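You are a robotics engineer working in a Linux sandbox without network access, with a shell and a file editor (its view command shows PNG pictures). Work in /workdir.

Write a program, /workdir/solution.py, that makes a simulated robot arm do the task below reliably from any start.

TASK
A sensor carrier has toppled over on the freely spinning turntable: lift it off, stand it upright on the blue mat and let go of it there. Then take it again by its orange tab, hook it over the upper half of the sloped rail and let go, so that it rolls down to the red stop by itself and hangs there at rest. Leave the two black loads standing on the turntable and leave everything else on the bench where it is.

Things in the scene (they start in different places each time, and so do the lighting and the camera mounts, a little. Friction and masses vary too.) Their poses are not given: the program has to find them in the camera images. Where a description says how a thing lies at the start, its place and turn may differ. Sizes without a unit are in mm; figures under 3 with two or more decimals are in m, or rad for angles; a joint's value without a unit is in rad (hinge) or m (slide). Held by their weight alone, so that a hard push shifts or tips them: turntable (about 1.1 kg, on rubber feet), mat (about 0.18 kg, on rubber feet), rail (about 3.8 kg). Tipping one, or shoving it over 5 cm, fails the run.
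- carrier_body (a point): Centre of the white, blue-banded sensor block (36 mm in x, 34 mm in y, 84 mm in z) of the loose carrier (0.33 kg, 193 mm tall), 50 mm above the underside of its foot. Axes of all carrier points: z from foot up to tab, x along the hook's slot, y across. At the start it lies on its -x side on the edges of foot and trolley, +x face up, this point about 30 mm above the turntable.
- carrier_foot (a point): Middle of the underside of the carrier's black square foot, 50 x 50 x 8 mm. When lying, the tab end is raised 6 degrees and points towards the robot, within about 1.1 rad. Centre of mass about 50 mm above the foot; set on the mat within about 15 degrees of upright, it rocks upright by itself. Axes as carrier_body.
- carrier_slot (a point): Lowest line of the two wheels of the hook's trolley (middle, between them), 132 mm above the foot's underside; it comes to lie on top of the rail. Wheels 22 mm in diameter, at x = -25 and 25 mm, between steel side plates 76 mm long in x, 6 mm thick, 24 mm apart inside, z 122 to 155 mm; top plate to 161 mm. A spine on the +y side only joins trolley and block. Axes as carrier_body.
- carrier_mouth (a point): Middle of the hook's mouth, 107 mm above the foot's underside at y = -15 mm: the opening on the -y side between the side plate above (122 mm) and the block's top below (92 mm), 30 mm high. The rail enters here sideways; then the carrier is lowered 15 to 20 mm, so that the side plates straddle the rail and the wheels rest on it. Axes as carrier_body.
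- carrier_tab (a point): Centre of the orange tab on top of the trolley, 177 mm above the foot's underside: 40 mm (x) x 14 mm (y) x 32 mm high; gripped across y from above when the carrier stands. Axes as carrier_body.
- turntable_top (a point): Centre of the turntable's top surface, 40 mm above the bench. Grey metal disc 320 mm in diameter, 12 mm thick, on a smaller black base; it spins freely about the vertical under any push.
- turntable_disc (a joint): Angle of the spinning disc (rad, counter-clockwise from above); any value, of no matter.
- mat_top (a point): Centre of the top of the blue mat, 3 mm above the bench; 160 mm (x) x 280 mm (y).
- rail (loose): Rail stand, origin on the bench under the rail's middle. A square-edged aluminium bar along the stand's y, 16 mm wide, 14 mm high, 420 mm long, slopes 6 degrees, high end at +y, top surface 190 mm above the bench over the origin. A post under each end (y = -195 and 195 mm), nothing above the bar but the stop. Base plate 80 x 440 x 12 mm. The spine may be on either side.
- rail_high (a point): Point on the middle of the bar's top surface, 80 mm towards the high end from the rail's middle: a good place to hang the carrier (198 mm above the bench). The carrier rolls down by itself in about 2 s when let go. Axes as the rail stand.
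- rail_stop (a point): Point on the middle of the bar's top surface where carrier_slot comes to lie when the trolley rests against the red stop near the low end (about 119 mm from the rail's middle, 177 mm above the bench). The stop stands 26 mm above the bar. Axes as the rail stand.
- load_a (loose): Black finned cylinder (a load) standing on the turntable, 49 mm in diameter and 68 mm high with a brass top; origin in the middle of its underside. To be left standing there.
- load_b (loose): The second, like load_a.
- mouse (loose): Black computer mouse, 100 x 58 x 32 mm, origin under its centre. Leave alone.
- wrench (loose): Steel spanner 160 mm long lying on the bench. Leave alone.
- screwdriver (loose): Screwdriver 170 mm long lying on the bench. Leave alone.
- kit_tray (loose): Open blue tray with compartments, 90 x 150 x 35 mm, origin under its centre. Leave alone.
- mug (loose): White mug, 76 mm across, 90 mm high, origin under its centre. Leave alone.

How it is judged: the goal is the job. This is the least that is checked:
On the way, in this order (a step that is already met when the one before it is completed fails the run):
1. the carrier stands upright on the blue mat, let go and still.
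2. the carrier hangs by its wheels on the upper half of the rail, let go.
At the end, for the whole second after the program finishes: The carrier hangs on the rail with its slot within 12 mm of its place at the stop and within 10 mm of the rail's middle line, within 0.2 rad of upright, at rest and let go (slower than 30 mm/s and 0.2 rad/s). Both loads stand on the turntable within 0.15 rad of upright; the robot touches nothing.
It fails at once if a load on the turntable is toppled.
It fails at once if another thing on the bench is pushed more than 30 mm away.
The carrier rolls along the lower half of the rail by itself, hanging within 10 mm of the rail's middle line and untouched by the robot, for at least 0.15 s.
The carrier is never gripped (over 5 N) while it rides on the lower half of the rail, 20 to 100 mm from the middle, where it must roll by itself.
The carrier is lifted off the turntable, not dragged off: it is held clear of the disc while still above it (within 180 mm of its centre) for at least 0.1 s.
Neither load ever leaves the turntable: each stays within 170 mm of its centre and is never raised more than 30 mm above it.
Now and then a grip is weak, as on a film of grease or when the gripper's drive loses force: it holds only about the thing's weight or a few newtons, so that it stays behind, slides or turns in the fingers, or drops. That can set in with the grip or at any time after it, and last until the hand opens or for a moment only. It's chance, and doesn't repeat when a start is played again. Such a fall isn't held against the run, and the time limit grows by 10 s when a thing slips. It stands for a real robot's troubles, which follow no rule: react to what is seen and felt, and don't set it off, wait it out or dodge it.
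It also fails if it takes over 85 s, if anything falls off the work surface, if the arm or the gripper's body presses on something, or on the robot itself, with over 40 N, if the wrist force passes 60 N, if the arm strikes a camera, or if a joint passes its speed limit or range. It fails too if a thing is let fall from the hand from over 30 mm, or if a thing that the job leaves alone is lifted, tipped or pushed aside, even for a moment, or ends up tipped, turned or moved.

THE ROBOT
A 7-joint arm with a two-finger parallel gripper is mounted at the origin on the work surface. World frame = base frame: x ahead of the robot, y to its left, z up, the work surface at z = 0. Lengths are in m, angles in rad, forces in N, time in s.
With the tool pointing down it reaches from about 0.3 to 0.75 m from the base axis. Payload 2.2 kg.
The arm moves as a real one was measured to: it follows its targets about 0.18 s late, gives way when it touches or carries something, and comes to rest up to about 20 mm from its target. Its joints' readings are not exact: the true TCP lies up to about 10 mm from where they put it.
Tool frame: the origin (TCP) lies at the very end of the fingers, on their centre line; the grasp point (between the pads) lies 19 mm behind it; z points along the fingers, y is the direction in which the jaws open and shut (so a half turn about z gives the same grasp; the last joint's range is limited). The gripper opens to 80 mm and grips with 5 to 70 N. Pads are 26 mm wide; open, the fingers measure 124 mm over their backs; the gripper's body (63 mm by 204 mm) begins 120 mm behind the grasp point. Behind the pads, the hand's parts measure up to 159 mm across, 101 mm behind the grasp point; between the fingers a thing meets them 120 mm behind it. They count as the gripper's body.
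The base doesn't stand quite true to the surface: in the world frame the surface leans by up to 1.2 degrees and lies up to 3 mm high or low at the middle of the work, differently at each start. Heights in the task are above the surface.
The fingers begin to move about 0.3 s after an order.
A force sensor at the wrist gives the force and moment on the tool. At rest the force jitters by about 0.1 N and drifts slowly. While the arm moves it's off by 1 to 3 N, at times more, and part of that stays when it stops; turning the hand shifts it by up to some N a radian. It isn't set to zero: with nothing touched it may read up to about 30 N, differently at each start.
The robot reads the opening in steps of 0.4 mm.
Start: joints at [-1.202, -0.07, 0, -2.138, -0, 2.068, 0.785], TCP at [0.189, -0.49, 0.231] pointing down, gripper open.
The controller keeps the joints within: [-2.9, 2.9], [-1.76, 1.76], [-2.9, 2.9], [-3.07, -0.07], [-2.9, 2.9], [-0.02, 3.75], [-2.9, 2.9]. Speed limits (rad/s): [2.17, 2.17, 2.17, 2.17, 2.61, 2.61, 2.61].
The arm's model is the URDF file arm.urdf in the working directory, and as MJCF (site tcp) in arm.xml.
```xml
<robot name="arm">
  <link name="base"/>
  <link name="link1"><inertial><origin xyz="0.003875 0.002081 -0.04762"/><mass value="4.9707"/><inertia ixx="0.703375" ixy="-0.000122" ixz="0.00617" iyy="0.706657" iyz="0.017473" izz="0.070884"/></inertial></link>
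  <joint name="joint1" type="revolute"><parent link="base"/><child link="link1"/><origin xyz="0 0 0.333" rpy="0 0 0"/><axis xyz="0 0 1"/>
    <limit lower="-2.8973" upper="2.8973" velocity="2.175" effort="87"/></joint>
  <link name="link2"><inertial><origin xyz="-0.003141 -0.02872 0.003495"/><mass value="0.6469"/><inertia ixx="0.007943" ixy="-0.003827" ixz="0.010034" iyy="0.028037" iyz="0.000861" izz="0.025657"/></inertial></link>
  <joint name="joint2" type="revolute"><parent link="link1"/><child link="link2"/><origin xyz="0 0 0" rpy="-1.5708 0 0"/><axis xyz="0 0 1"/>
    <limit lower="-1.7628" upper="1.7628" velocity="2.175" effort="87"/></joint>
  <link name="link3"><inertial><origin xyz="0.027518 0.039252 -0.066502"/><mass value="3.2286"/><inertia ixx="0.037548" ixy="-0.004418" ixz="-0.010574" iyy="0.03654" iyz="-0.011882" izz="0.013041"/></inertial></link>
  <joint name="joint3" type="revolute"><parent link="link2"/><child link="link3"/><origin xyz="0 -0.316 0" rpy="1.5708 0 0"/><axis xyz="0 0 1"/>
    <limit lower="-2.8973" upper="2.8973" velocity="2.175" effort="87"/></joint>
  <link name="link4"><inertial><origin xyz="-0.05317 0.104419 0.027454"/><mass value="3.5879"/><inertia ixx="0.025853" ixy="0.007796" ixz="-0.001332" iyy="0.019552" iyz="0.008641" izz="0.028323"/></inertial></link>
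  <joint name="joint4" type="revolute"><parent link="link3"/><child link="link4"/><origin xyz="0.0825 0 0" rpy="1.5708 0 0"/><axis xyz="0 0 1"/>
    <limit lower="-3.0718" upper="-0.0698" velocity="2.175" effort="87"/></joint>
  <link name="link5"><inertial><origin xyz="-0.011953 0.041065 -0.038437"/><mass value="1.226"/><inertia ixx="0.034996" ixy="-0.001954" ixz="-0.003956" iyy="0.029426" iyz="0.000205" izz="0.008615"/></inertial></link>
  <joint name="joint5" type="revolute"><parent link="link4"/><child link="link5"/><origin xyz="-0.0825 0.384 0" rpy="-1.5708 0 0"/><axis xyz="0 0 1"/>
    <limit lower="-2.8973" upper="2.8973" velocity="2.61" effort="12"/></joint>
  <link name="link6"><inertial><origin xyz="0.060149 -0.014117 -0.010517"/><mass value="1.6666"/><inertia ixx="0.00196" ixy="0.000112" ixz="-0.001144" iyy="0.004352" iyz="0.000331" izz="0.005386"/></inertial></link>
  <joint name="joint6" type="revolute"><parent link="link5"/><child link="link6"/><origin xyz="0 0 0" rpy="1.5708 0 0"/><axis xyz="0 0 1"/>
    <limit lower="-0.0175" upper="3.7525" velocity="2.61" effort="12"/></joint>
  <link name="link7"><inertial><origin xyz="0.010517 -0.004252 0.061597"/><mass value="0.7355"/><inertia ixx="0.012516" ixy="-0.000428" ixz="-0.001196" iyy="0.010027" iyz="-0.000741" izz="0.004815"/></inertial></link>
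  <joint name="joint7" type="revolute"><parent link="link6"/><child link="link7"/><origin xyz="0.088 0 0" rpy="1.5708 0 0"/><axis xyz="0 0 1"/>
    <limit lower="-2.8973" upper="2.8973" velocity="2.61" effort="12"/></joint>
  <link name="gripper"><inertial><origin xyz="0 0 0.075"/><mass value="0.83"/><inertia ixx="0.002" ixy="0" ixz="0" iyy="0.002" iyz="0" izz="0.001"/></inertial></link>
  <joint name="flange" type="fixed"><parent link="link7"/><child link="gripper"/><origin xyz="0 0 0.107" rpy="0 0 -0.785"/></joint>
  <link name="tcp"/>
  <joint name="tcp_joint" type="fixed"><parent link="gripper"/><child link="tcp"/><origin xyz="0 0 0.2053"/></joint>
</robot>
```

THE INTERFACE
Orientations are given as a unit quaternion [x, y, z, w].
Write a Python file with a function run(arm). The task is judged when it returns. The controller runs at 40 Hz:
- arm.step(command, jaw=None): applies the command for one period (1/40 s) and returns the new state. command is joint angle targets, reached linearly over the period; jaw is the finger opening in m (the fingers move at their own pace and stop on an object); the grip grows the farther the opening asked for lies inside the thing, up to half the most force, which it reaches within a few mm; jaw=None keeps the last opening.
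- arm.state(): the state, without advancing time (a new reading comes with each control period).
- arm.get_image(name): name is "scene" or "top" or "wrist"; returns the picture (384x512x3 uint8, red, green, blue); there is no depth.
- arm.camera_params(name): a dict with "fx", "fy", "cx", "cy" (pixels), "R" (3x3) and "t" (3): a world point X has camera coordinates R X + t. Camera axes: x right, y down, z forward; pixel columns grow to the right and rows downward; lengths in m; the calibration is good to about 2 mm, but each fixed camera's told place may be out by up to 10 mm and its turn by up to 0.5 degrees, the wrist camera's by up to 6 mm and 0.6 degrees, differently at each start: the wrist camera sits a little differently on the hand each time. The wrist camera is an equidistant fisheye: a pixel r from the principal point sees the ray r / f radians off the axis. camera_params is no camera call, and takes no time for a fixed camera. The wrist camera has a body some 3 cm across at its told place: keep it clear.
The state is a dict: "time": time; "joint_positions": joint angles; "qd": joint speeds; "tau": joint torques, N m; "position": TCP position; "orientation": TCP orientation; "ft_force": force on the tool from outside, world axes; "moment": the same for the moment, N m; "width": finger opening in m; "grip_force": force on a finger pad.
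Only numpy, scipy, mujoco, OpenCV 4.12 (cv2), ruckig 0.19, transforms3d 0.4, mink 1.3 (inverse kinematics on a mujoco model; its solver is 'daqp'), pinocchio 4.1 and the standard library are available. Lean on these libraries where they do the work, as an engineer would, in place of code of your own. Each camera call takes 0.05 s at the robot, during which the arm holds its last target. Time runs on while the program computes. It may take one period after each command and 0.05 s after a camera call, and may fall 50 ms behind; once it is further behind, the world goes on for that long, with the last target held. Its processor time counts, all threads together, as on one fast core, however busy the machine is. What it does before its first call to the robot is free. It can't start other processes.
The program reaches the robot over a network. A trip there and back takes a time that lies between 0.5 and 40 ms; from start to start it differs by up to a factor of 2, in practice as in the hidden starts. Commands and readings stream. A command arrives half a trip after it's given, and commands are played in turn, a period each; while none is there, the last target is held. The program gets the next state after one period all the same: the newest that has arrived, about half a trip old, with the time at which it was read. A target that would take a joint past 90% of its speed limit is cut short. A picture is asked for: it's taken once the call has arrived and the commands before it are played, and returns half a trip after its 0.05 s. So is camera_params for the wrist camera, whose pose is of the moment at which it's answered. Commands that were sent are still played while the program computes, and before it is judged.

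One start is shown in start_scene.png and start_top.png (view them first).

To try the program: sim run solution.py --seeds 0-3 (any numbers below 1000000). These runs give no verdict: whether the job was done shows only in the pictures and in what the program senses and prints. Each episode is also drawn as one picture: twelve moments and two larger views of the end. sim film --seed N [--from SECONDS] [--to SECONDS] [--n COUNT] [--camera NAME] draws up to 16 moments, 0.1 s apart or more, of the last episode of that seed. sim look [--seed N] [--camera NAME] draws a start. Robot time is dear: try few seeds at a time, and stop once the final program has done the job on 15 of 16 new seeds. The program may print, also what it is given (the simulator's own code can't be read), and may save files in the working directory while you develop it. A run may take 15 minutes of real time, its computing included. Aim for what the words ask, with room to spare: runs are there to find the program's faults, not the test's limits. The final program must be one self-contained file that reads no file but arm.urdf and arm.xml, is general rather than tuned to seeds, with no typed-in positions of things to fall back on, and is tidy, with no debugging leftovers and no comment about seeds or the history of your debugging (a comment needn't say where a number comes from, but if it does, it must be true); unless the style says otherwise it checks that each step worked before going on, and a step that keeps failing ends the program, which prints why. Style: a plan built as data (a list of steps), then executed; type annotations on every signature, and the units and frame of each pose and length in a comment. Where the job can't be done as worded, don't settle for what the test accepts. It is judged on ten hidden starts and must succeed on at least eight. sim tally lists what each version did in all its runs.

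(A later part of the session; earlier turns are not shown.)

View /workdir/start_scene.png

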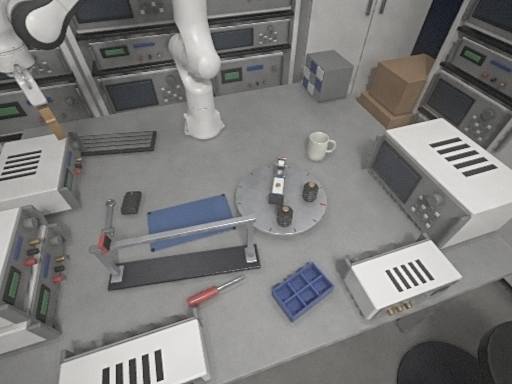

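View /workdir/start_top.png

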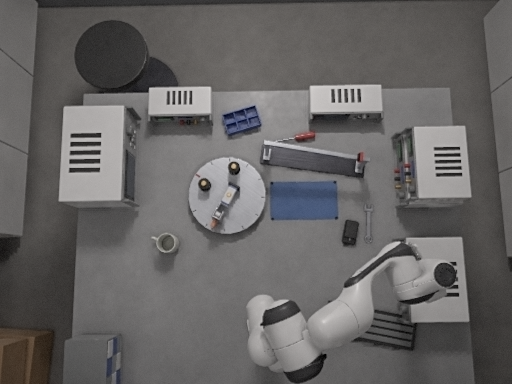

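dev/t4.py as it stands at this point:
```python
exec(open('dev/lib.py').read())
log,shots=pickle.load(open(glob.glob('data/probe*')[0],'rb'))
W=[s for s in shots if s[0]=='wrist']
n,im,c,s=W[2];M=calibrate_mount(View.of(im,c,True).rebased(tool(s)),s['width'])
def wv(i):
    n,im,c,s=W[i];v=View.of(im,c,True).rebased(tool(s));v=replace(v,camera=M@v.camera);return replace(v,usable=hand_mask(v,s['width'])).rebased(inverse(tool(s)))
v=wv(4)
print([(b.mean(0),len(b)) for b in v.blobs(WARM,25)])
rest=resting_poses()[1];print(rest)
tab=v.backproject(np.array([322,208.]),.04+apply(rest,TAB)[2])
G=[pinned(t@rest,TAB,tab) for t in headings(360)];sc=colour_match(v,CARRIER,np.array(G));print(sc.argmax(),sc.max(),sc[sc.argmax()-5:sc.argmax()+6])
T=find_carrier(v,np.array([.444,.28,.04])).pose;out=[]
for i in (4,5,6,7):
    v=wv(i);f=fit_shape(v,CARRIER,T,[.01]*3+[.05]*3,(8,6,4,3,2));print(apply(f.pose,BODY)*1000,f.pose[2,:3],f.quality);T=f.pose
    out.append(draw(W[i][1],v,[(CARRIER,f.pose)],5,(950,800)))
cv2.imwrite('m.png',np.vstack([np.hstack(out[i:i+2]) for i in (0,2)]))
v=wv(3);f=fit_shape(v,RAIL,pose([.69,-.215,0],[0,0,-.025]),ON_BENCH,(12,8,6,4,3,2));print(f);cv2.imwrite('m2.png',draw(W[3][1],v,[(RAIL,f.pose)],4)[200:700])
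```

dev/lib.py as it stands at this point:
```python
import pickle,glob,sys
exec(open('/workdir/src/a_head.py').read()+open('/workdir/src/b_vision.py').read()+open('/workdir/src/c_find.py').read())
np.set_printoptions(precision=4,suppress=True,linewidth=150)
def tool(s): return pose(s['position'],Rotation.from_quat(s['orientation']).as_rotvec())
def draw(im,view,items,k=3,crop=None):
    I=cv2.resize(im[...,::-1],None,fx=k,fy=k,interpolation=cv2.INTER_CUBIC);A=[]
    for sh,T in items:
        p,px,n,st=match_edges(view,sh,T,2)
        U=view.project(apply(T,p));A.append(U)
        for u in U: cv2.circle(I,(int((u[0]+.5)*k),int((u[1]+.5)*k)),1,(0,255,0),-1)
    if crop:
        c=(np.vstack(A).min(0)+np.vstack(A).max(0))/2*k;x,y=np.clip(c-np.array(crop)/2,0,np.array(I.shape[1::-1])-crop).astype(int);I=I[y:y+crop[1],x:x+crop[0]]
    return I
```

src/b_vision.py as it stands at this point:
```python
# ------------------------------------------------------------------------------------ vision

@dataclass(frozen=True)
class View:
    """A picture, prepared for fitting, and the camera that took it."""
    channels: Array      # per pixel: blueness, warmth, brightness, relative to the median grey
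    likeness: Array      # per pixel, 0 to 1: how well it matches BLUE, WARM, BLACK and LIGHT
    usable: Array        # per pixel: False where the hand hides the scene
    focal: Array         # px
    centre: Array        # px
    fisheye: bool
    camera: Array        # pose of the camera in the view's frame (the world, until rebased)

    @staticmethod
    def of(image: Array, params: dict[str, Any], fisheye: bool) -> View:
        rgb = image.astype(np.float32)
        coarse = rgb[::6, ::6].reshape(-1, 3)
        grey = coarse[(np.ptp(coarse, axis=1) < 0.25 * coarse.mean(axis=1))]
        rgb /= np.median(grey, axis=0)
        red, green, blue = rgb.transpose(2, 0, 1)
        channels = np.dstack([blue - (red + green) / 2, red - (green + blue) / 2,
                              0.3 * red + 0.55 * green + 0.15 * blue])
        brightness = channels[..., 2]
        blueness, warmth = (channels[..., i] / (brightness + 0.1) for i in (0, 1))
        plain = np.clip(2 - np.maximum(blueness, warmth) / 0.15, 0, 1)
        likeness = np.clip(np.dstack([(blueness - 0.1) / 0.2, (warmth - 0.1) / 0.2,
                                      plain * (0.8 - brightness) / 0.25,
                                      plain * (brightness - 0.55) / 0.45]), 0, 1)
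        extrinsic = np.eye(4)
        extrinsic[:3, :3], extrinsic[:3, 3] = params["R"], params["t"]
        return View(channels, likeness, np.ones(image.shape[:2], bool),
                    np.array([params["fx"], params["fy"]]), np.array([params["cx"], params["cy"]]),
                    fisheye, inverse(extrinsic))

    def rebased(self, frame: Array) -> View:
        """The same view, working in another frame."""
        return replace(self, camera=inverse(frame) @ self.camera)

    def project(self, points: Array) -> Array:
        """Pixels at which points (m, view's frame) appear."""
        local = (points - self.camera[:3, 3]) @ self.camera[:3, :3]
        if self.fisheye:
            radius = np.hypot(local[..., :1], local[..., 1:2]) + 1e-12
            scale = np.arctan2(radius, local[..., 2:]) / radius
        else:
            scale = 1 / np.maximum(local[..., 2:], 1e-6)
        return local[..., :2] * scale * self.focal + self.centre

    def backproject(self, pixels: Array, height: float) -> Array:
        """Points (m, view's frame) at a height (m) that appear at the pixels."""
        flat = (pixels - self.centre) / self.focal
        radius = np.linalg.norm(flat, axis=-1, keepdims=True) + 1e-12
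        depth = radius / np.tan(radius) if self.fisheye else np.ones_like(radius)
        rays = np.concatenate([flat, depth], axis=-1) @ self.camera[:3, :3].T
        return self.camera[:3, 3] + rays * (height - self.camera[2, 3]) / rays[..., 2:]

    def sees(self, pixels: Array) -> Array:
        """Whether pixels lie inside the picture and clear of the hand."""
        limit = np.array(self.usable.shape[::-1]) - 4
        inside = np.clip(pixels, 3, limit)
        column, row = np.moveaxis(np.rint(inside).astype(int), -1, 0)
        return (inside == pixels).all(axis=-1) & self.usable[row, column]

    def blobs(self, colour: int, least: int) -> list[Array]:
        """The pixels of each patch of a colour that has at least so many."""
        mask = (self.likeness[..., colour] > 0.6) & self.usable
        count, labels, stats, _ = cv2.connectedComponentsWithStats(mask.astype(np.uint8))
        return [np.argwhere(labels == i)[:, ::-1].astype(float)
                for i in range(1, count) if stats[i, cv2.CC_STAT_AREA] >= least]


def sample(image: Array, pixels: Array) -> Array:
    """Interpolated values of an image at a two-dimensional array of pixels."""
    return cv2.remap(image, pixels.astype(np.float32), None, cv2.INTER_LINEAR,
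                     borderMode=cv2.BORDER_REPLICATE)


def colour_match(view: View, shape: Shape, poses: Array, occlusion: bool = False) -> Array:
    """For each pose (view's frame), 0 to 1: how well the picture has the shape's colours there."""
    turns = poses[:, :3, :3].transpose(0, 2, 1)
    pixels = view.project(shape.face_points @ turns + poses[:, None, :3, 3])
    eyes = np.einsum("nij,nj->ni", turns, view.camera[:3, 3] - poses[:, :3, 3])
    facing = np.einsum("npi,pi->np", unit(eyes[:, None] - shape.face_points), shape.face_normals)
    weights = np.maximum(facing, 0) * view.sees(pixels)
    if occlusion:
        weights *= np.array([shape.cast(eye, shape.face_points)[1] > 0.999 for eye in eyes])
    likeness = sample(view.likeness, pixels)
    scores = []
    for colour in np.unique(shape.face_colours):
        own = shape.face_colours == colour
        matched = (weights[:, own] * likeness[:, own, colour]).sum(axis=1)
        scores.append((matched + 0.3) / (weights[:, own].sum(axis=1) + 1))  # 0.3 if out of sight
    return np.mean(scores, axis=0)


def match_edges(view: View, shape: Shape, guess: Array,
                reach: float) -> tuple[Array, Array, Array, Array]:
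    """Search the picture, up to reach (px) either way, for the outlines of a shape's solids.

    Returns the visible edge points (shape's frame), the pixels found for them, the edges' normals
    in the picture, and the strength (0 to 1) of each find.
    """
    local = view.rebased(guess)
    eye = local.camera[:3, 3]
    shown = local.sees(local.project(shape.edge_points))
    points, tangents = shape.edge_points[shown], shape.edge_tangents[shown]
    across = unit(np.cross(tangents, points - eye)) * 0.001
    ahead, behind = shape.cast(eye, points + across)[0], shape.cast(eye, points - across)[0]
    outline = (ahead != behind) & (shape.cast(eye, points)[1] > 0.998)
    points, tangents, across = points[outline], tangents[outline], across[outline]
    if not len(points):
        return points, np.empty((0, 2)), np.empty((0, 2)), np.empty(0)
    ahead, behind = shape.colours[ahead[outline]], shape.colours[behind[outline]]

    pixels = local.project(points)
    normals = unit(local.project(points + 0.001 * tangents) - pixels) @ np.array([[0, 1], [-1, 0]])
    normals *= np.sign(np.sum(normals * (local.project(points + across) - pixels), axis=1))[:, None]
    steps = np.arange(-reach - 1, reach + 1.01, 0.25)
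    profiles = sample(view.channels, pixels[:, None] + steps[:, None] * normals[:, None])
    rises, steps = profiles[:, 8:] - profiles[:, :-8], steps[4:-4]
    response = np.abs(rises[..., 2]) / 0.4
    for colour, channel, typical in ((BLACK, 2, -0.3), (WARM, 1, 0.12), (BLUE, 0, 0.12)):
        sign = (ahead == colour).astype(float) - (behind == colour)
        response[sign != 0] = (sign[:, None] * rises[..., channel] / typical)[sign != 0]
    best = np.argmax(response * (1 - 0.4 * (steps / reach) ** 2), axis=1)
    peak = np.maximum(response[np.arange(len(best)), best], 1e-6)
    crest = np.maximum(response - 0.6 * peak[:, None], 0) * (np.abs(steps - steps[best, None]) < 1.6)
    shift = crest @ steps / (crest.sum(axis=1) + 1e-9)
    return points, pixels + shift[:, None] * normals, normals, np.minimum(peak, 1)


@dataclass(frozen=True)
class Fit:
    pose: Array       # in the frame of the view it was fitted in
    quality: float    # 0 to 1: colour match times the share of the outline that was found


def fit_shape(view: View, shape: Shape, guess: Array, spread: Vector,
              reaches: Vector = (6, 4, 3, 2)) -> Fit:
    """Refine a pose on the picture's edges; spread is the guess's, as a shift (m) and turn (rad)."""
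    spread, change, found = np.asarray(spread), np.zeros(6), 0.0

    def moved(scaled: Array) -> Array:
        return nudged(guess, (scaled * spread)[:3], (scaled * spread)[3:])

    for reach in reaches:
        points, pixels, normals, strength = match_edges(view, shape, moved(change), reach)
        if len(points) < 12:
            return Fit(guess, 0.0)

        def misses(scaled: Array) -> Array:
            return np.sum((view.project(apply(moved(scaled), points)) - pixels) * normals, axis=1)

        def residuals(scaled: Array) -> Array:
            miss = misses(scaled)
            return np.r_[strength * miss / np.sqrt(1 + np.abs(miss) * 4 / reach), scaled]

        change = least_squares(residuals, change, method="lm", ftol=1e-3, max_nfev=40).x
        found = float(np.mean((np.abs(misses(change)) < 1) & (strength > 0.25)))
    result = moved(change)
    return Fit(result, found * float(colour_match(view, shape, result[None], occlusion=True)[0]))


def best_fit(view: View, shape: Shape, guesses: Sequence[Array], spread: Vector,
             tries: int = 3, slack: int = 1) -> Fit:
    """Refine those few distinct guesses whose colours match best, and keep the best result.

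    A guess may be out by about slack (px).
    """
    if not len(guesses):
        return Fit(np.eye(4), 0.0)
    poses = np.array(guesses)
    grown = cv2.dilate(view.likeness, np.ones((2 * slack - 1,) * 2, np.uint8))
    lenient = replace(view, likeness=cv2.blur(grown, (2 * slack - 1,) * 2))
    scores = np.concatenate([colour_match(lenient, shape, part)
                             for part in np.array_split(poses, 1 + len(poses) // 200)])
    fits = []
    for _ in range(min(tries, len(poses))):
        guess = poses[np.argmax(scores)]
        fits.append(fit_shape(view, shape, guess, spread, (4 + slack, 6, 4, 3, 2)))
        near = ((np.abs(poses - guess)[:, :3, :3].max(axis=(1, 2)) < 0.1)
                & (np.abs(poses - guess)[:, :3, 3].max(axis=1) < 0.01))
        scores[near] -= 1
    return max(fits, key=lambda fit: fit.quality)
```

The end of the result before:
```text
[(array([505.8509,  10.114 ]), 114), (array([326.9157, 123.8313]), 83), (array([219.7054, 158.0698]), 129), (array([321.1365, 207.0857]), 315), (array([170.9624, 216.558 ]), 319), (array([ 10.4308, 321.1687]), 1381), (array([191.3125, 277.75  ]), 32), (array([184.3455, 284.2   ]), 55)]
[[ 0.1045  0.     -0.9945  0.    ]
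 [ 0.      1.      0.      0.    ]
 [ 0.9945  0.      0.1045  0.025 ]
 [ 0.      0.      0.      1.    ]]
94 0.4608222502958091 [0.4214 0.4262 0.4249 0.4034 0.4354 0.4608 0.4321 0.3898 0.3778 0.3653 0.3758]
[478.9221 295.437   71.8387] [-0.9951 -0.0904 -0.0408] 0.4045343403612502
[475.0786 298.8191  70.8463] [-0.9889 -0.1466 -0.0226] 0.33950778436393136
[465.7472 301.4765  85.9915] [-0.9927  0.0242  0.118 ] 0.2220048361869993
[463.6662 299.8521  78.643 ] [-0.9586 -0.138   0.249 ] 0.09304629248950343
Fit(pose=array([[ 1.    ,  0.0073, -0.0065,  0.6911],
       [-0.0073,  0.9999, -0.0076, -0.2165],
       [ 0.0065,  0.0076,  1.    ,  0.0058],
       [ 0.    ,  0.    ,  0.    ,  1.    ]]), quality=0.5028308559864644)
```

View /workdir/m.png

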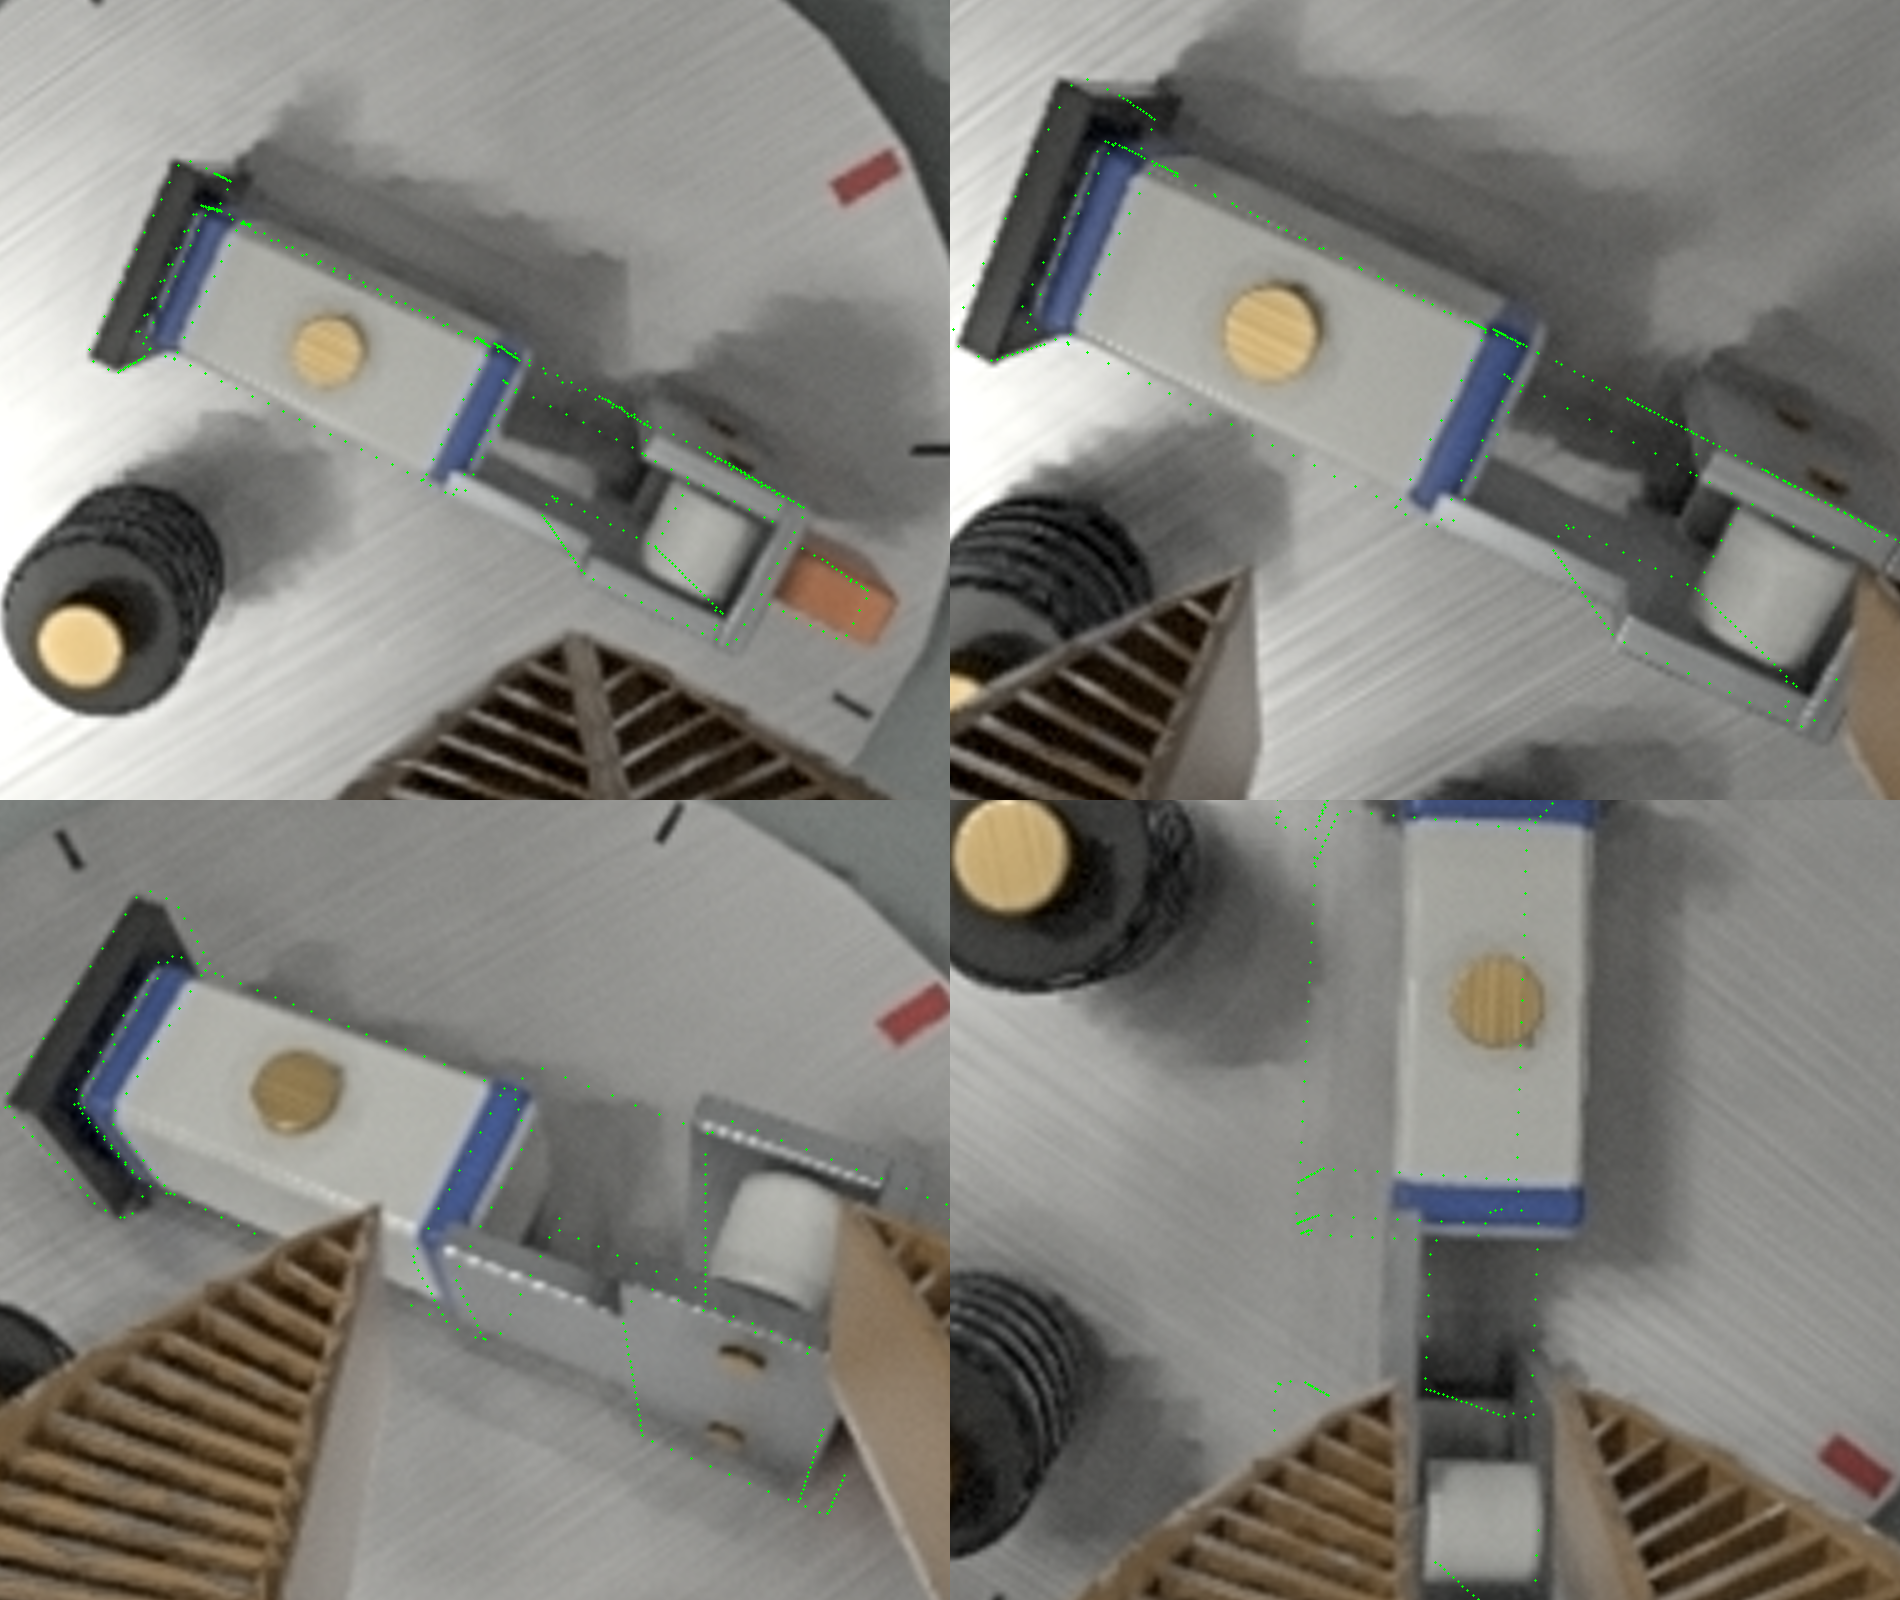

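```bash
cd /workdir; python - <<'E'
s=open('dev/t4.py').read()
s=s.replace("T=find_carrier(v,np.array([.444,.28,.04])).pose;out=[]","""out=[]
for h in (.03,.04,.05,.06):
    a=v.backproject(np.array([219.7,158.07]),h+apply(rest,[.021,0,.05])[2]);b=v.backproject(np.array([321.1,207.1]),h+apply(rest,[.01,0,.177])[2]);d=a-b
    T=pinned(pose(turn=(0,0,np.arctan2(d[1],d[0])))@rest,[.021,0,.05],a);f=fit_shape(v,CARRIER,T,[.01]*3+[.03]*3);print(h,np.linalg.norm(d),colour_match(v,CARRIER,T[None]),f.quality,apply(f.pose,BODY))
    if h==.05:T0=f.pose
T=T0
""")
open('dev/t4.py','w').write(s)
E
python dev/t4.py
```

View /workdir/m.png

```text
[(array([505.8509,  10.114 ]), 114), (array([326.9157, 123.8313]), 83), (array([219.7054, 158.0698]), 129), (array([321.1365, 207.0857]), 315), (array([170.9624, 216.558 ]), 319), (array([ 10.4308, 321.1687]), 1381), (array([191.3125, 277.75  ]), 32), (array([184.3455, 284.2   ]), 55)]
[[ 0.1045  0.     -0.9945  0.    ]
 [ 0.      1.      0.      0.    ]
 [ 0.9945  0.      0.1045  0.025 ]
 [ 0.      0.      0.      1.    ]]
94 0.4608222502958091 [0.4214 0.4262 0.4249 0.4034 0.4354 0.4608 0.4321 0.3898 0.3778 0.3653 0.3758]
0.03 0.1372963294674253 [0.6927] 0.415162937514423 [0.4778 0.2948 0.0735]
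0.04 0.1332994326724589 [0.7076] 0.4165476044435415 [0.4779 0.2947 0.0745]
0.05 0.129302573643983 [0.7104] 0.4342057039265661 [0.478  0.2947 0.0749]
0.06 0.12530575599589383 [0.6891] 0.4813160362786734 [0.4782 0.2946 0.0747]
[477.3208 296.9981  70.0013] [ 0.9804  0.1867 -0.062 ] 0.4828915619762309
[474.2485 299.4313  71.4207] [ 0.9712  0.237  -0.0251] 0.3824012599857668
[471.5265 305.043   74.2686] [ 0.9983 -0.007   0.0572] 0.3500776957392473
[475.6998 296.2914  72.3903] [0.994  0.0991 0.0458] 0.34328103434123747
Fit(pose=array([[ 1.    ,  0.0073, -0.0065,  0.6911],
       [-0.0073,  0.9999, -0.0076, -0.2165],
       [ 0.0065,  0.0076,  1.    ,  0.0058],
       [ 0.    ,  0.    ,  0.    ,  1.    ]]), quality=0.5028308559864644)
```

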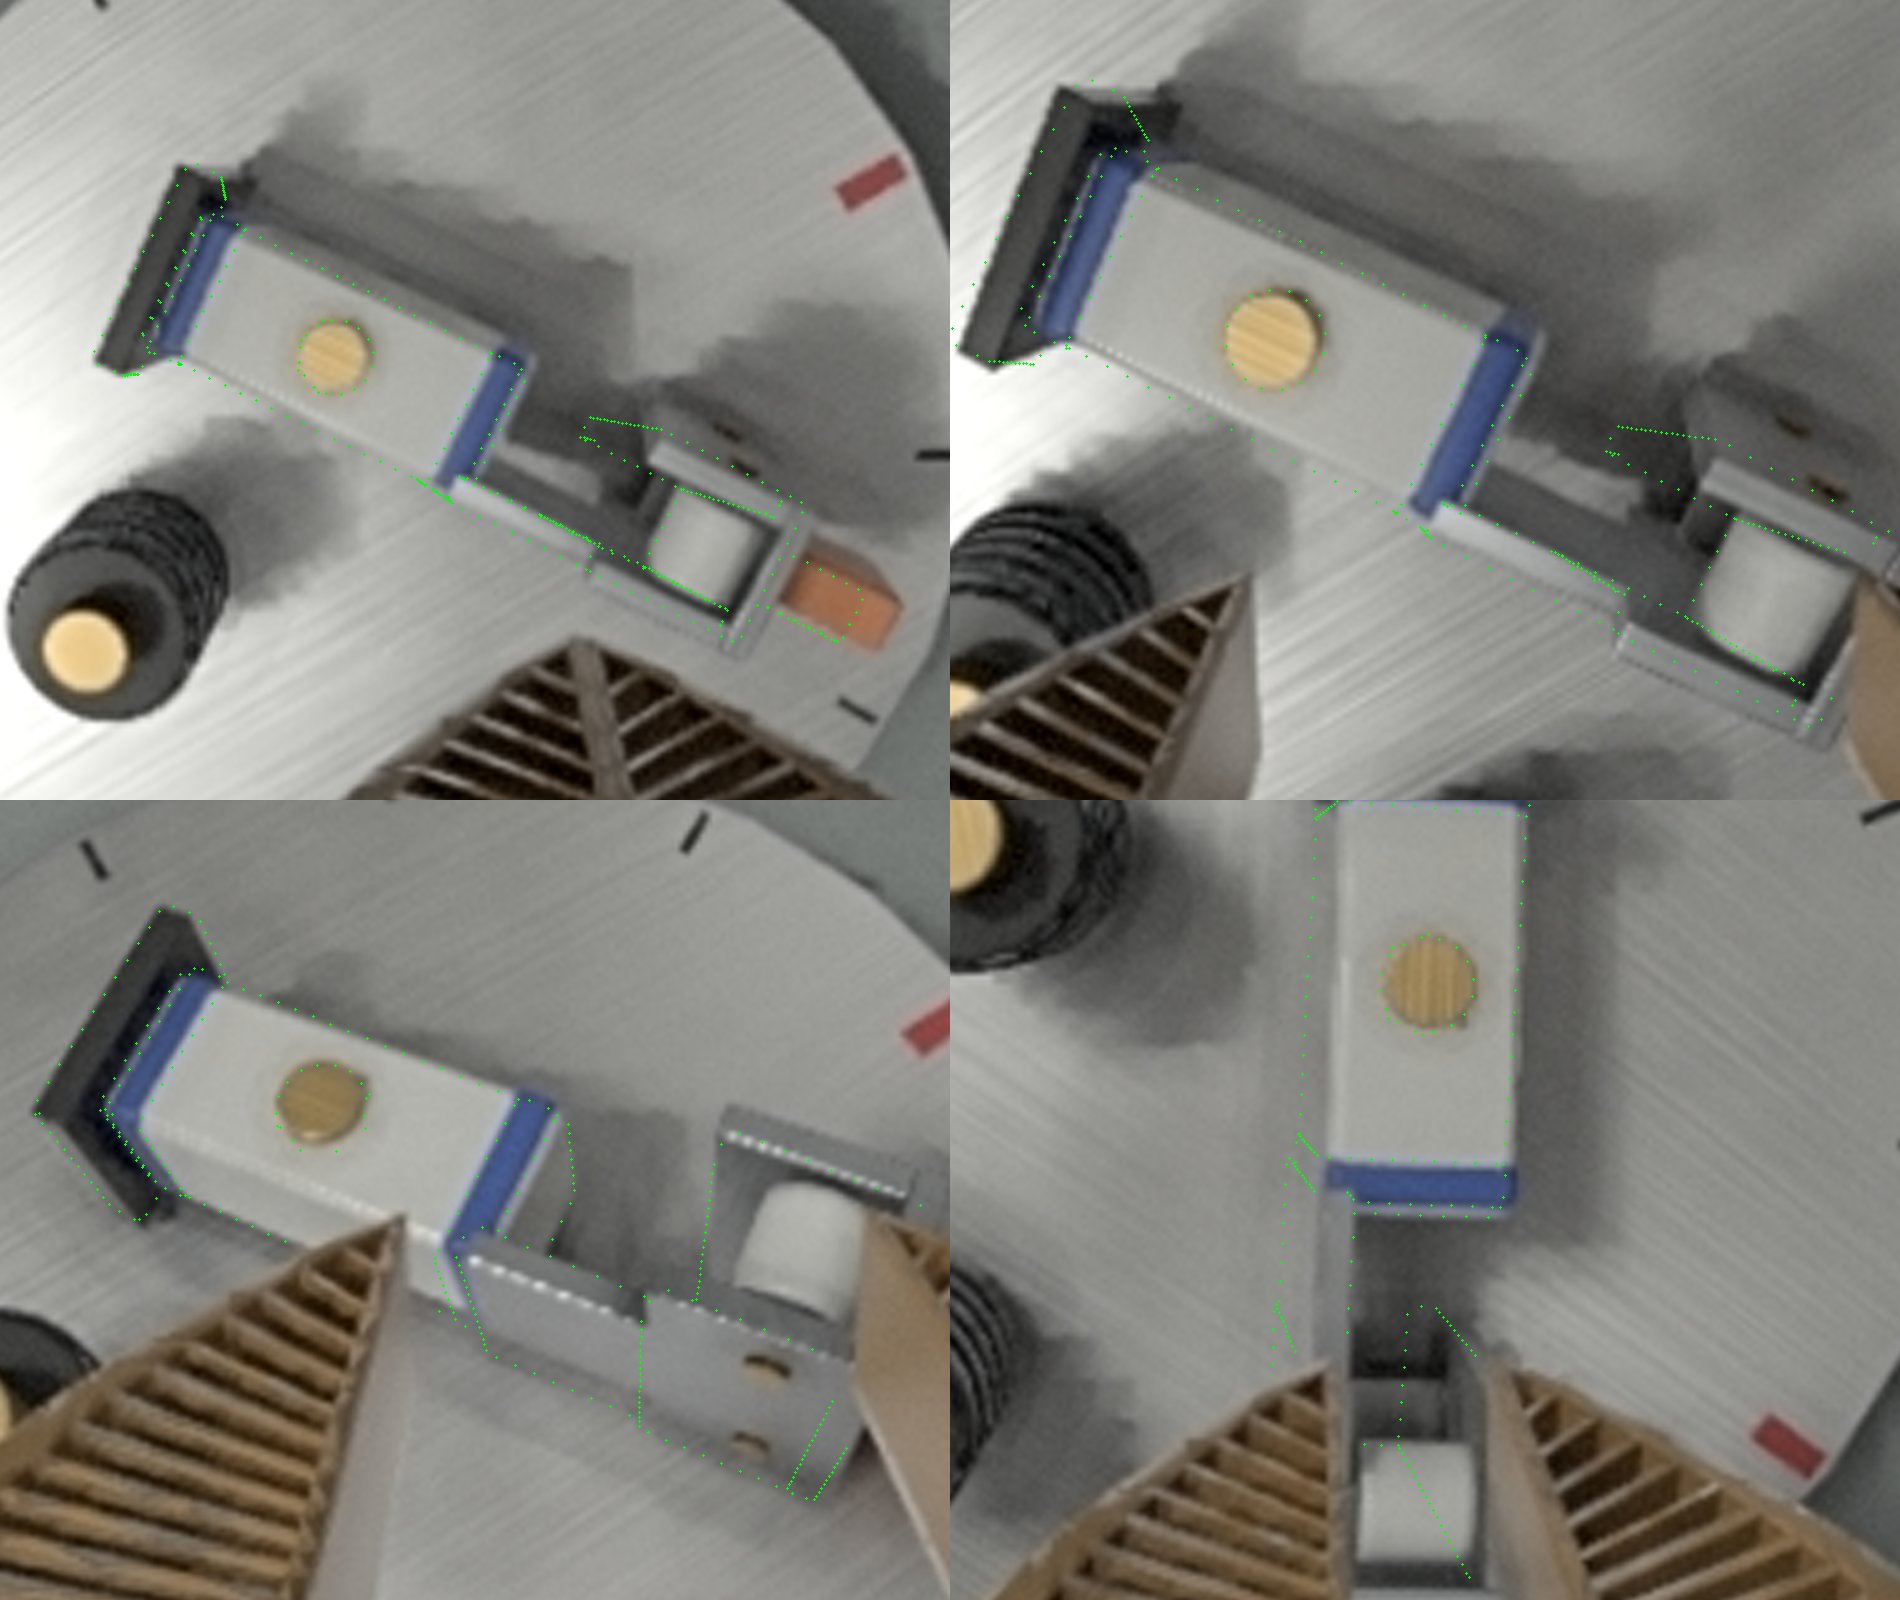

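```bash
cd /workdir; python - <<'E'
s=open('src/b_vision.py').read()
s=s.replace("outline = (ahead != behind) & (shape.cast(eye, points)[1] > 0.998)","outline = shape.cast(eye, points)[1] > 0.998")
s=s.replace('''    normals = unit(local.project(points + 0.001 * tangents) - pixels) @ np.array([[0, 1], [-1, 0]])
''','''    normals = unit(local.project(points + 0.001 * tangents) - pixels) @ np.array([[0, 1], [-1, 0]])
    weights = np.linalg.norm(np.cross(tangents, unit(points - eye)), axis=1)
    weights *= np.where((ahead <= BLACK) & (ahead == behind), 0.3, 1)
    weights *= np.where((np.minimum(ahead, behind) <= BLACK), 1, 0.6)
''')
s=s.replace("best = np.argmax(response * (1 - 0.4 * (steps / reach) ** 2), axis=1)","best = np.argmax(np.cbrt(response) * (1 - 0.4 * (steps / reach) ** 2), axis=1)")
s=s.replace("normals, np.minimum(peak, 1)","normals, np.minimum(peak, 1), weights")
s=s.replace("return points, np.empty((0, 2)), np.empty((0, 2)), np.empty(0)","return points, np.empty((0, 2)), np.empty((0, 2)), np.empty(0), np.empty(0)")
s=s.replace("points, pixels, normals, strength = match","points, pixels, normals, strength, weights = match")
s=s.replace("np.r_[strength * miss / np.sqrt(1 + np.abs(miss) * 4 / reach), scaled]","np.r_[weights * strength * miss / np.sqrt(1 + (miss * 3 / reach) ** 2) * 0.8 / np.sqrt(reach), scaled]")
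s=s.replace("float(np.mean((np.abs(misses(change)) < 1) & (strength > 0.25)))","float(np.average((np.abs(misses(change)) < 1) & (strength > 0.25), weights=weights))")
open('src/b_vision.py','w').write(s)
s=open('dev/lib.py').read().replace("p,px,n,st=","p,px,n,st,w=");open('dev/lib.py','w').write(s)
s=open('dev/t4.py').read()
s=s.replace("T=T0\n","""
L=[((25,-25,0),(117,703)),((25,25,0),(50,860)),((25,25,8),(67,869)),((20,-7,193),(694,1055)),((20,7,193),(679,1092)),((-20,-7,193),(680,1032)),((38,-18,122),(498,925)),((38,-12,122),(492,943)),((38,18,122),(442,1032)),((38,-18,161),(622,985)),((38,18,161),(572,1098)),((21,0,50),(239,857))]
P=np.array([l[0] for l in L])/1000;U=(np.array([l[1] for l in L])-[0,640]+.5)/4-.5+[160,105]
r=least_squares(lambda x:(v.project(apply(nudged(T0,x[:3],x[3:]),P))-U).ravel(),np.zeros(6));print(r.fun.round(1));T=nudged(T0,r.x[:3],r.x[3:]);print(apply(T,BODY),T[2])
""")
open('dev/t4.py','w').write(s)
E
python dev/t4.py
```

View /workdir/m.png

```text
[(array([505.8509,  10.114 ]), 114), (array([326.9157, 123.8313]), 83), (array([219.7054, 158.0698]), 129), (array([321.1365, 207.0857]), 315), (array([170.9624, 216.558 ]), 319), (array([ 10.4308, 321.1687]), 1381), (array([192.0256, 277.6923]), 39), (array([184.9545, 284.5   ]), 66)]
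[[ 0.1045  0.     -0.9945  0.    ]
 [ 0.      1.      0.      0.    ]
 [ 0.9945  0.      0.1045  0.025 ]
 [ 0.      0.      0.      1.    ]]
215 0.4582289491713234 [0.4283 0.4092 0.4202 0.4263 0.4449 0.4582 0.4364 0.4287 0.4512 0.4503 0.4031]
0.03 0.13705050790257947 [0.6915] 0.5326045093241747 [0.4799 0.2939 0.0732]
0.04 0.1330534188137159 [0.7067] 0.5296752189460404 [0.4799 0.2938 0.0737]
0.05 0.12905636774840246 [0.7098] 0.5295040115706593 [0.48   0.2937 0.0743]
0.06 0.12505935835247764 [0.6856] 0.5297634235309324 [0.4801 0.2937 0.0749]
[ 0.2 -0.2 -0.4  0.3  1.3  1.   1.2  0.2 -0.8  1.4 -1.1 -1.3  0.4 -1.6 -0.6 -1.1 -0.7  1.4  1.7 -0.3 -1.3  0.5  0.2 -0.3]
[0.479  0.2934 0.0729] [0.9926 0.0214 0.1192 0.0669]
[479.7708 293.8709  73.836 ] [0.9952 0.0111 0.0972] 0.540815056491651
[477.8076 296.303   73.6865] [0.9957 0.0013 0.0925] 0.5425051180155607
[471.4928 305.6112  74.8139] [0.9963 0.004  0.0853] 0.47153998612581716
[476.4754 295.0114  74.4189] [ 0.9956 -0.0136  0.0923] 0.7177752397405464
Fit(pose=array([[ 1.    ,  0.0001,  0.0022,  0.69  ],
       [-0.0001,  1.    ,  0.0015, -0.2137],
       [-0.0022, -0.0015,  1.    ,  0.0009],
       [ 0.    ,  0.    ,  0.    ,  1.    ]]), quality=0.5069785178125825)
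```

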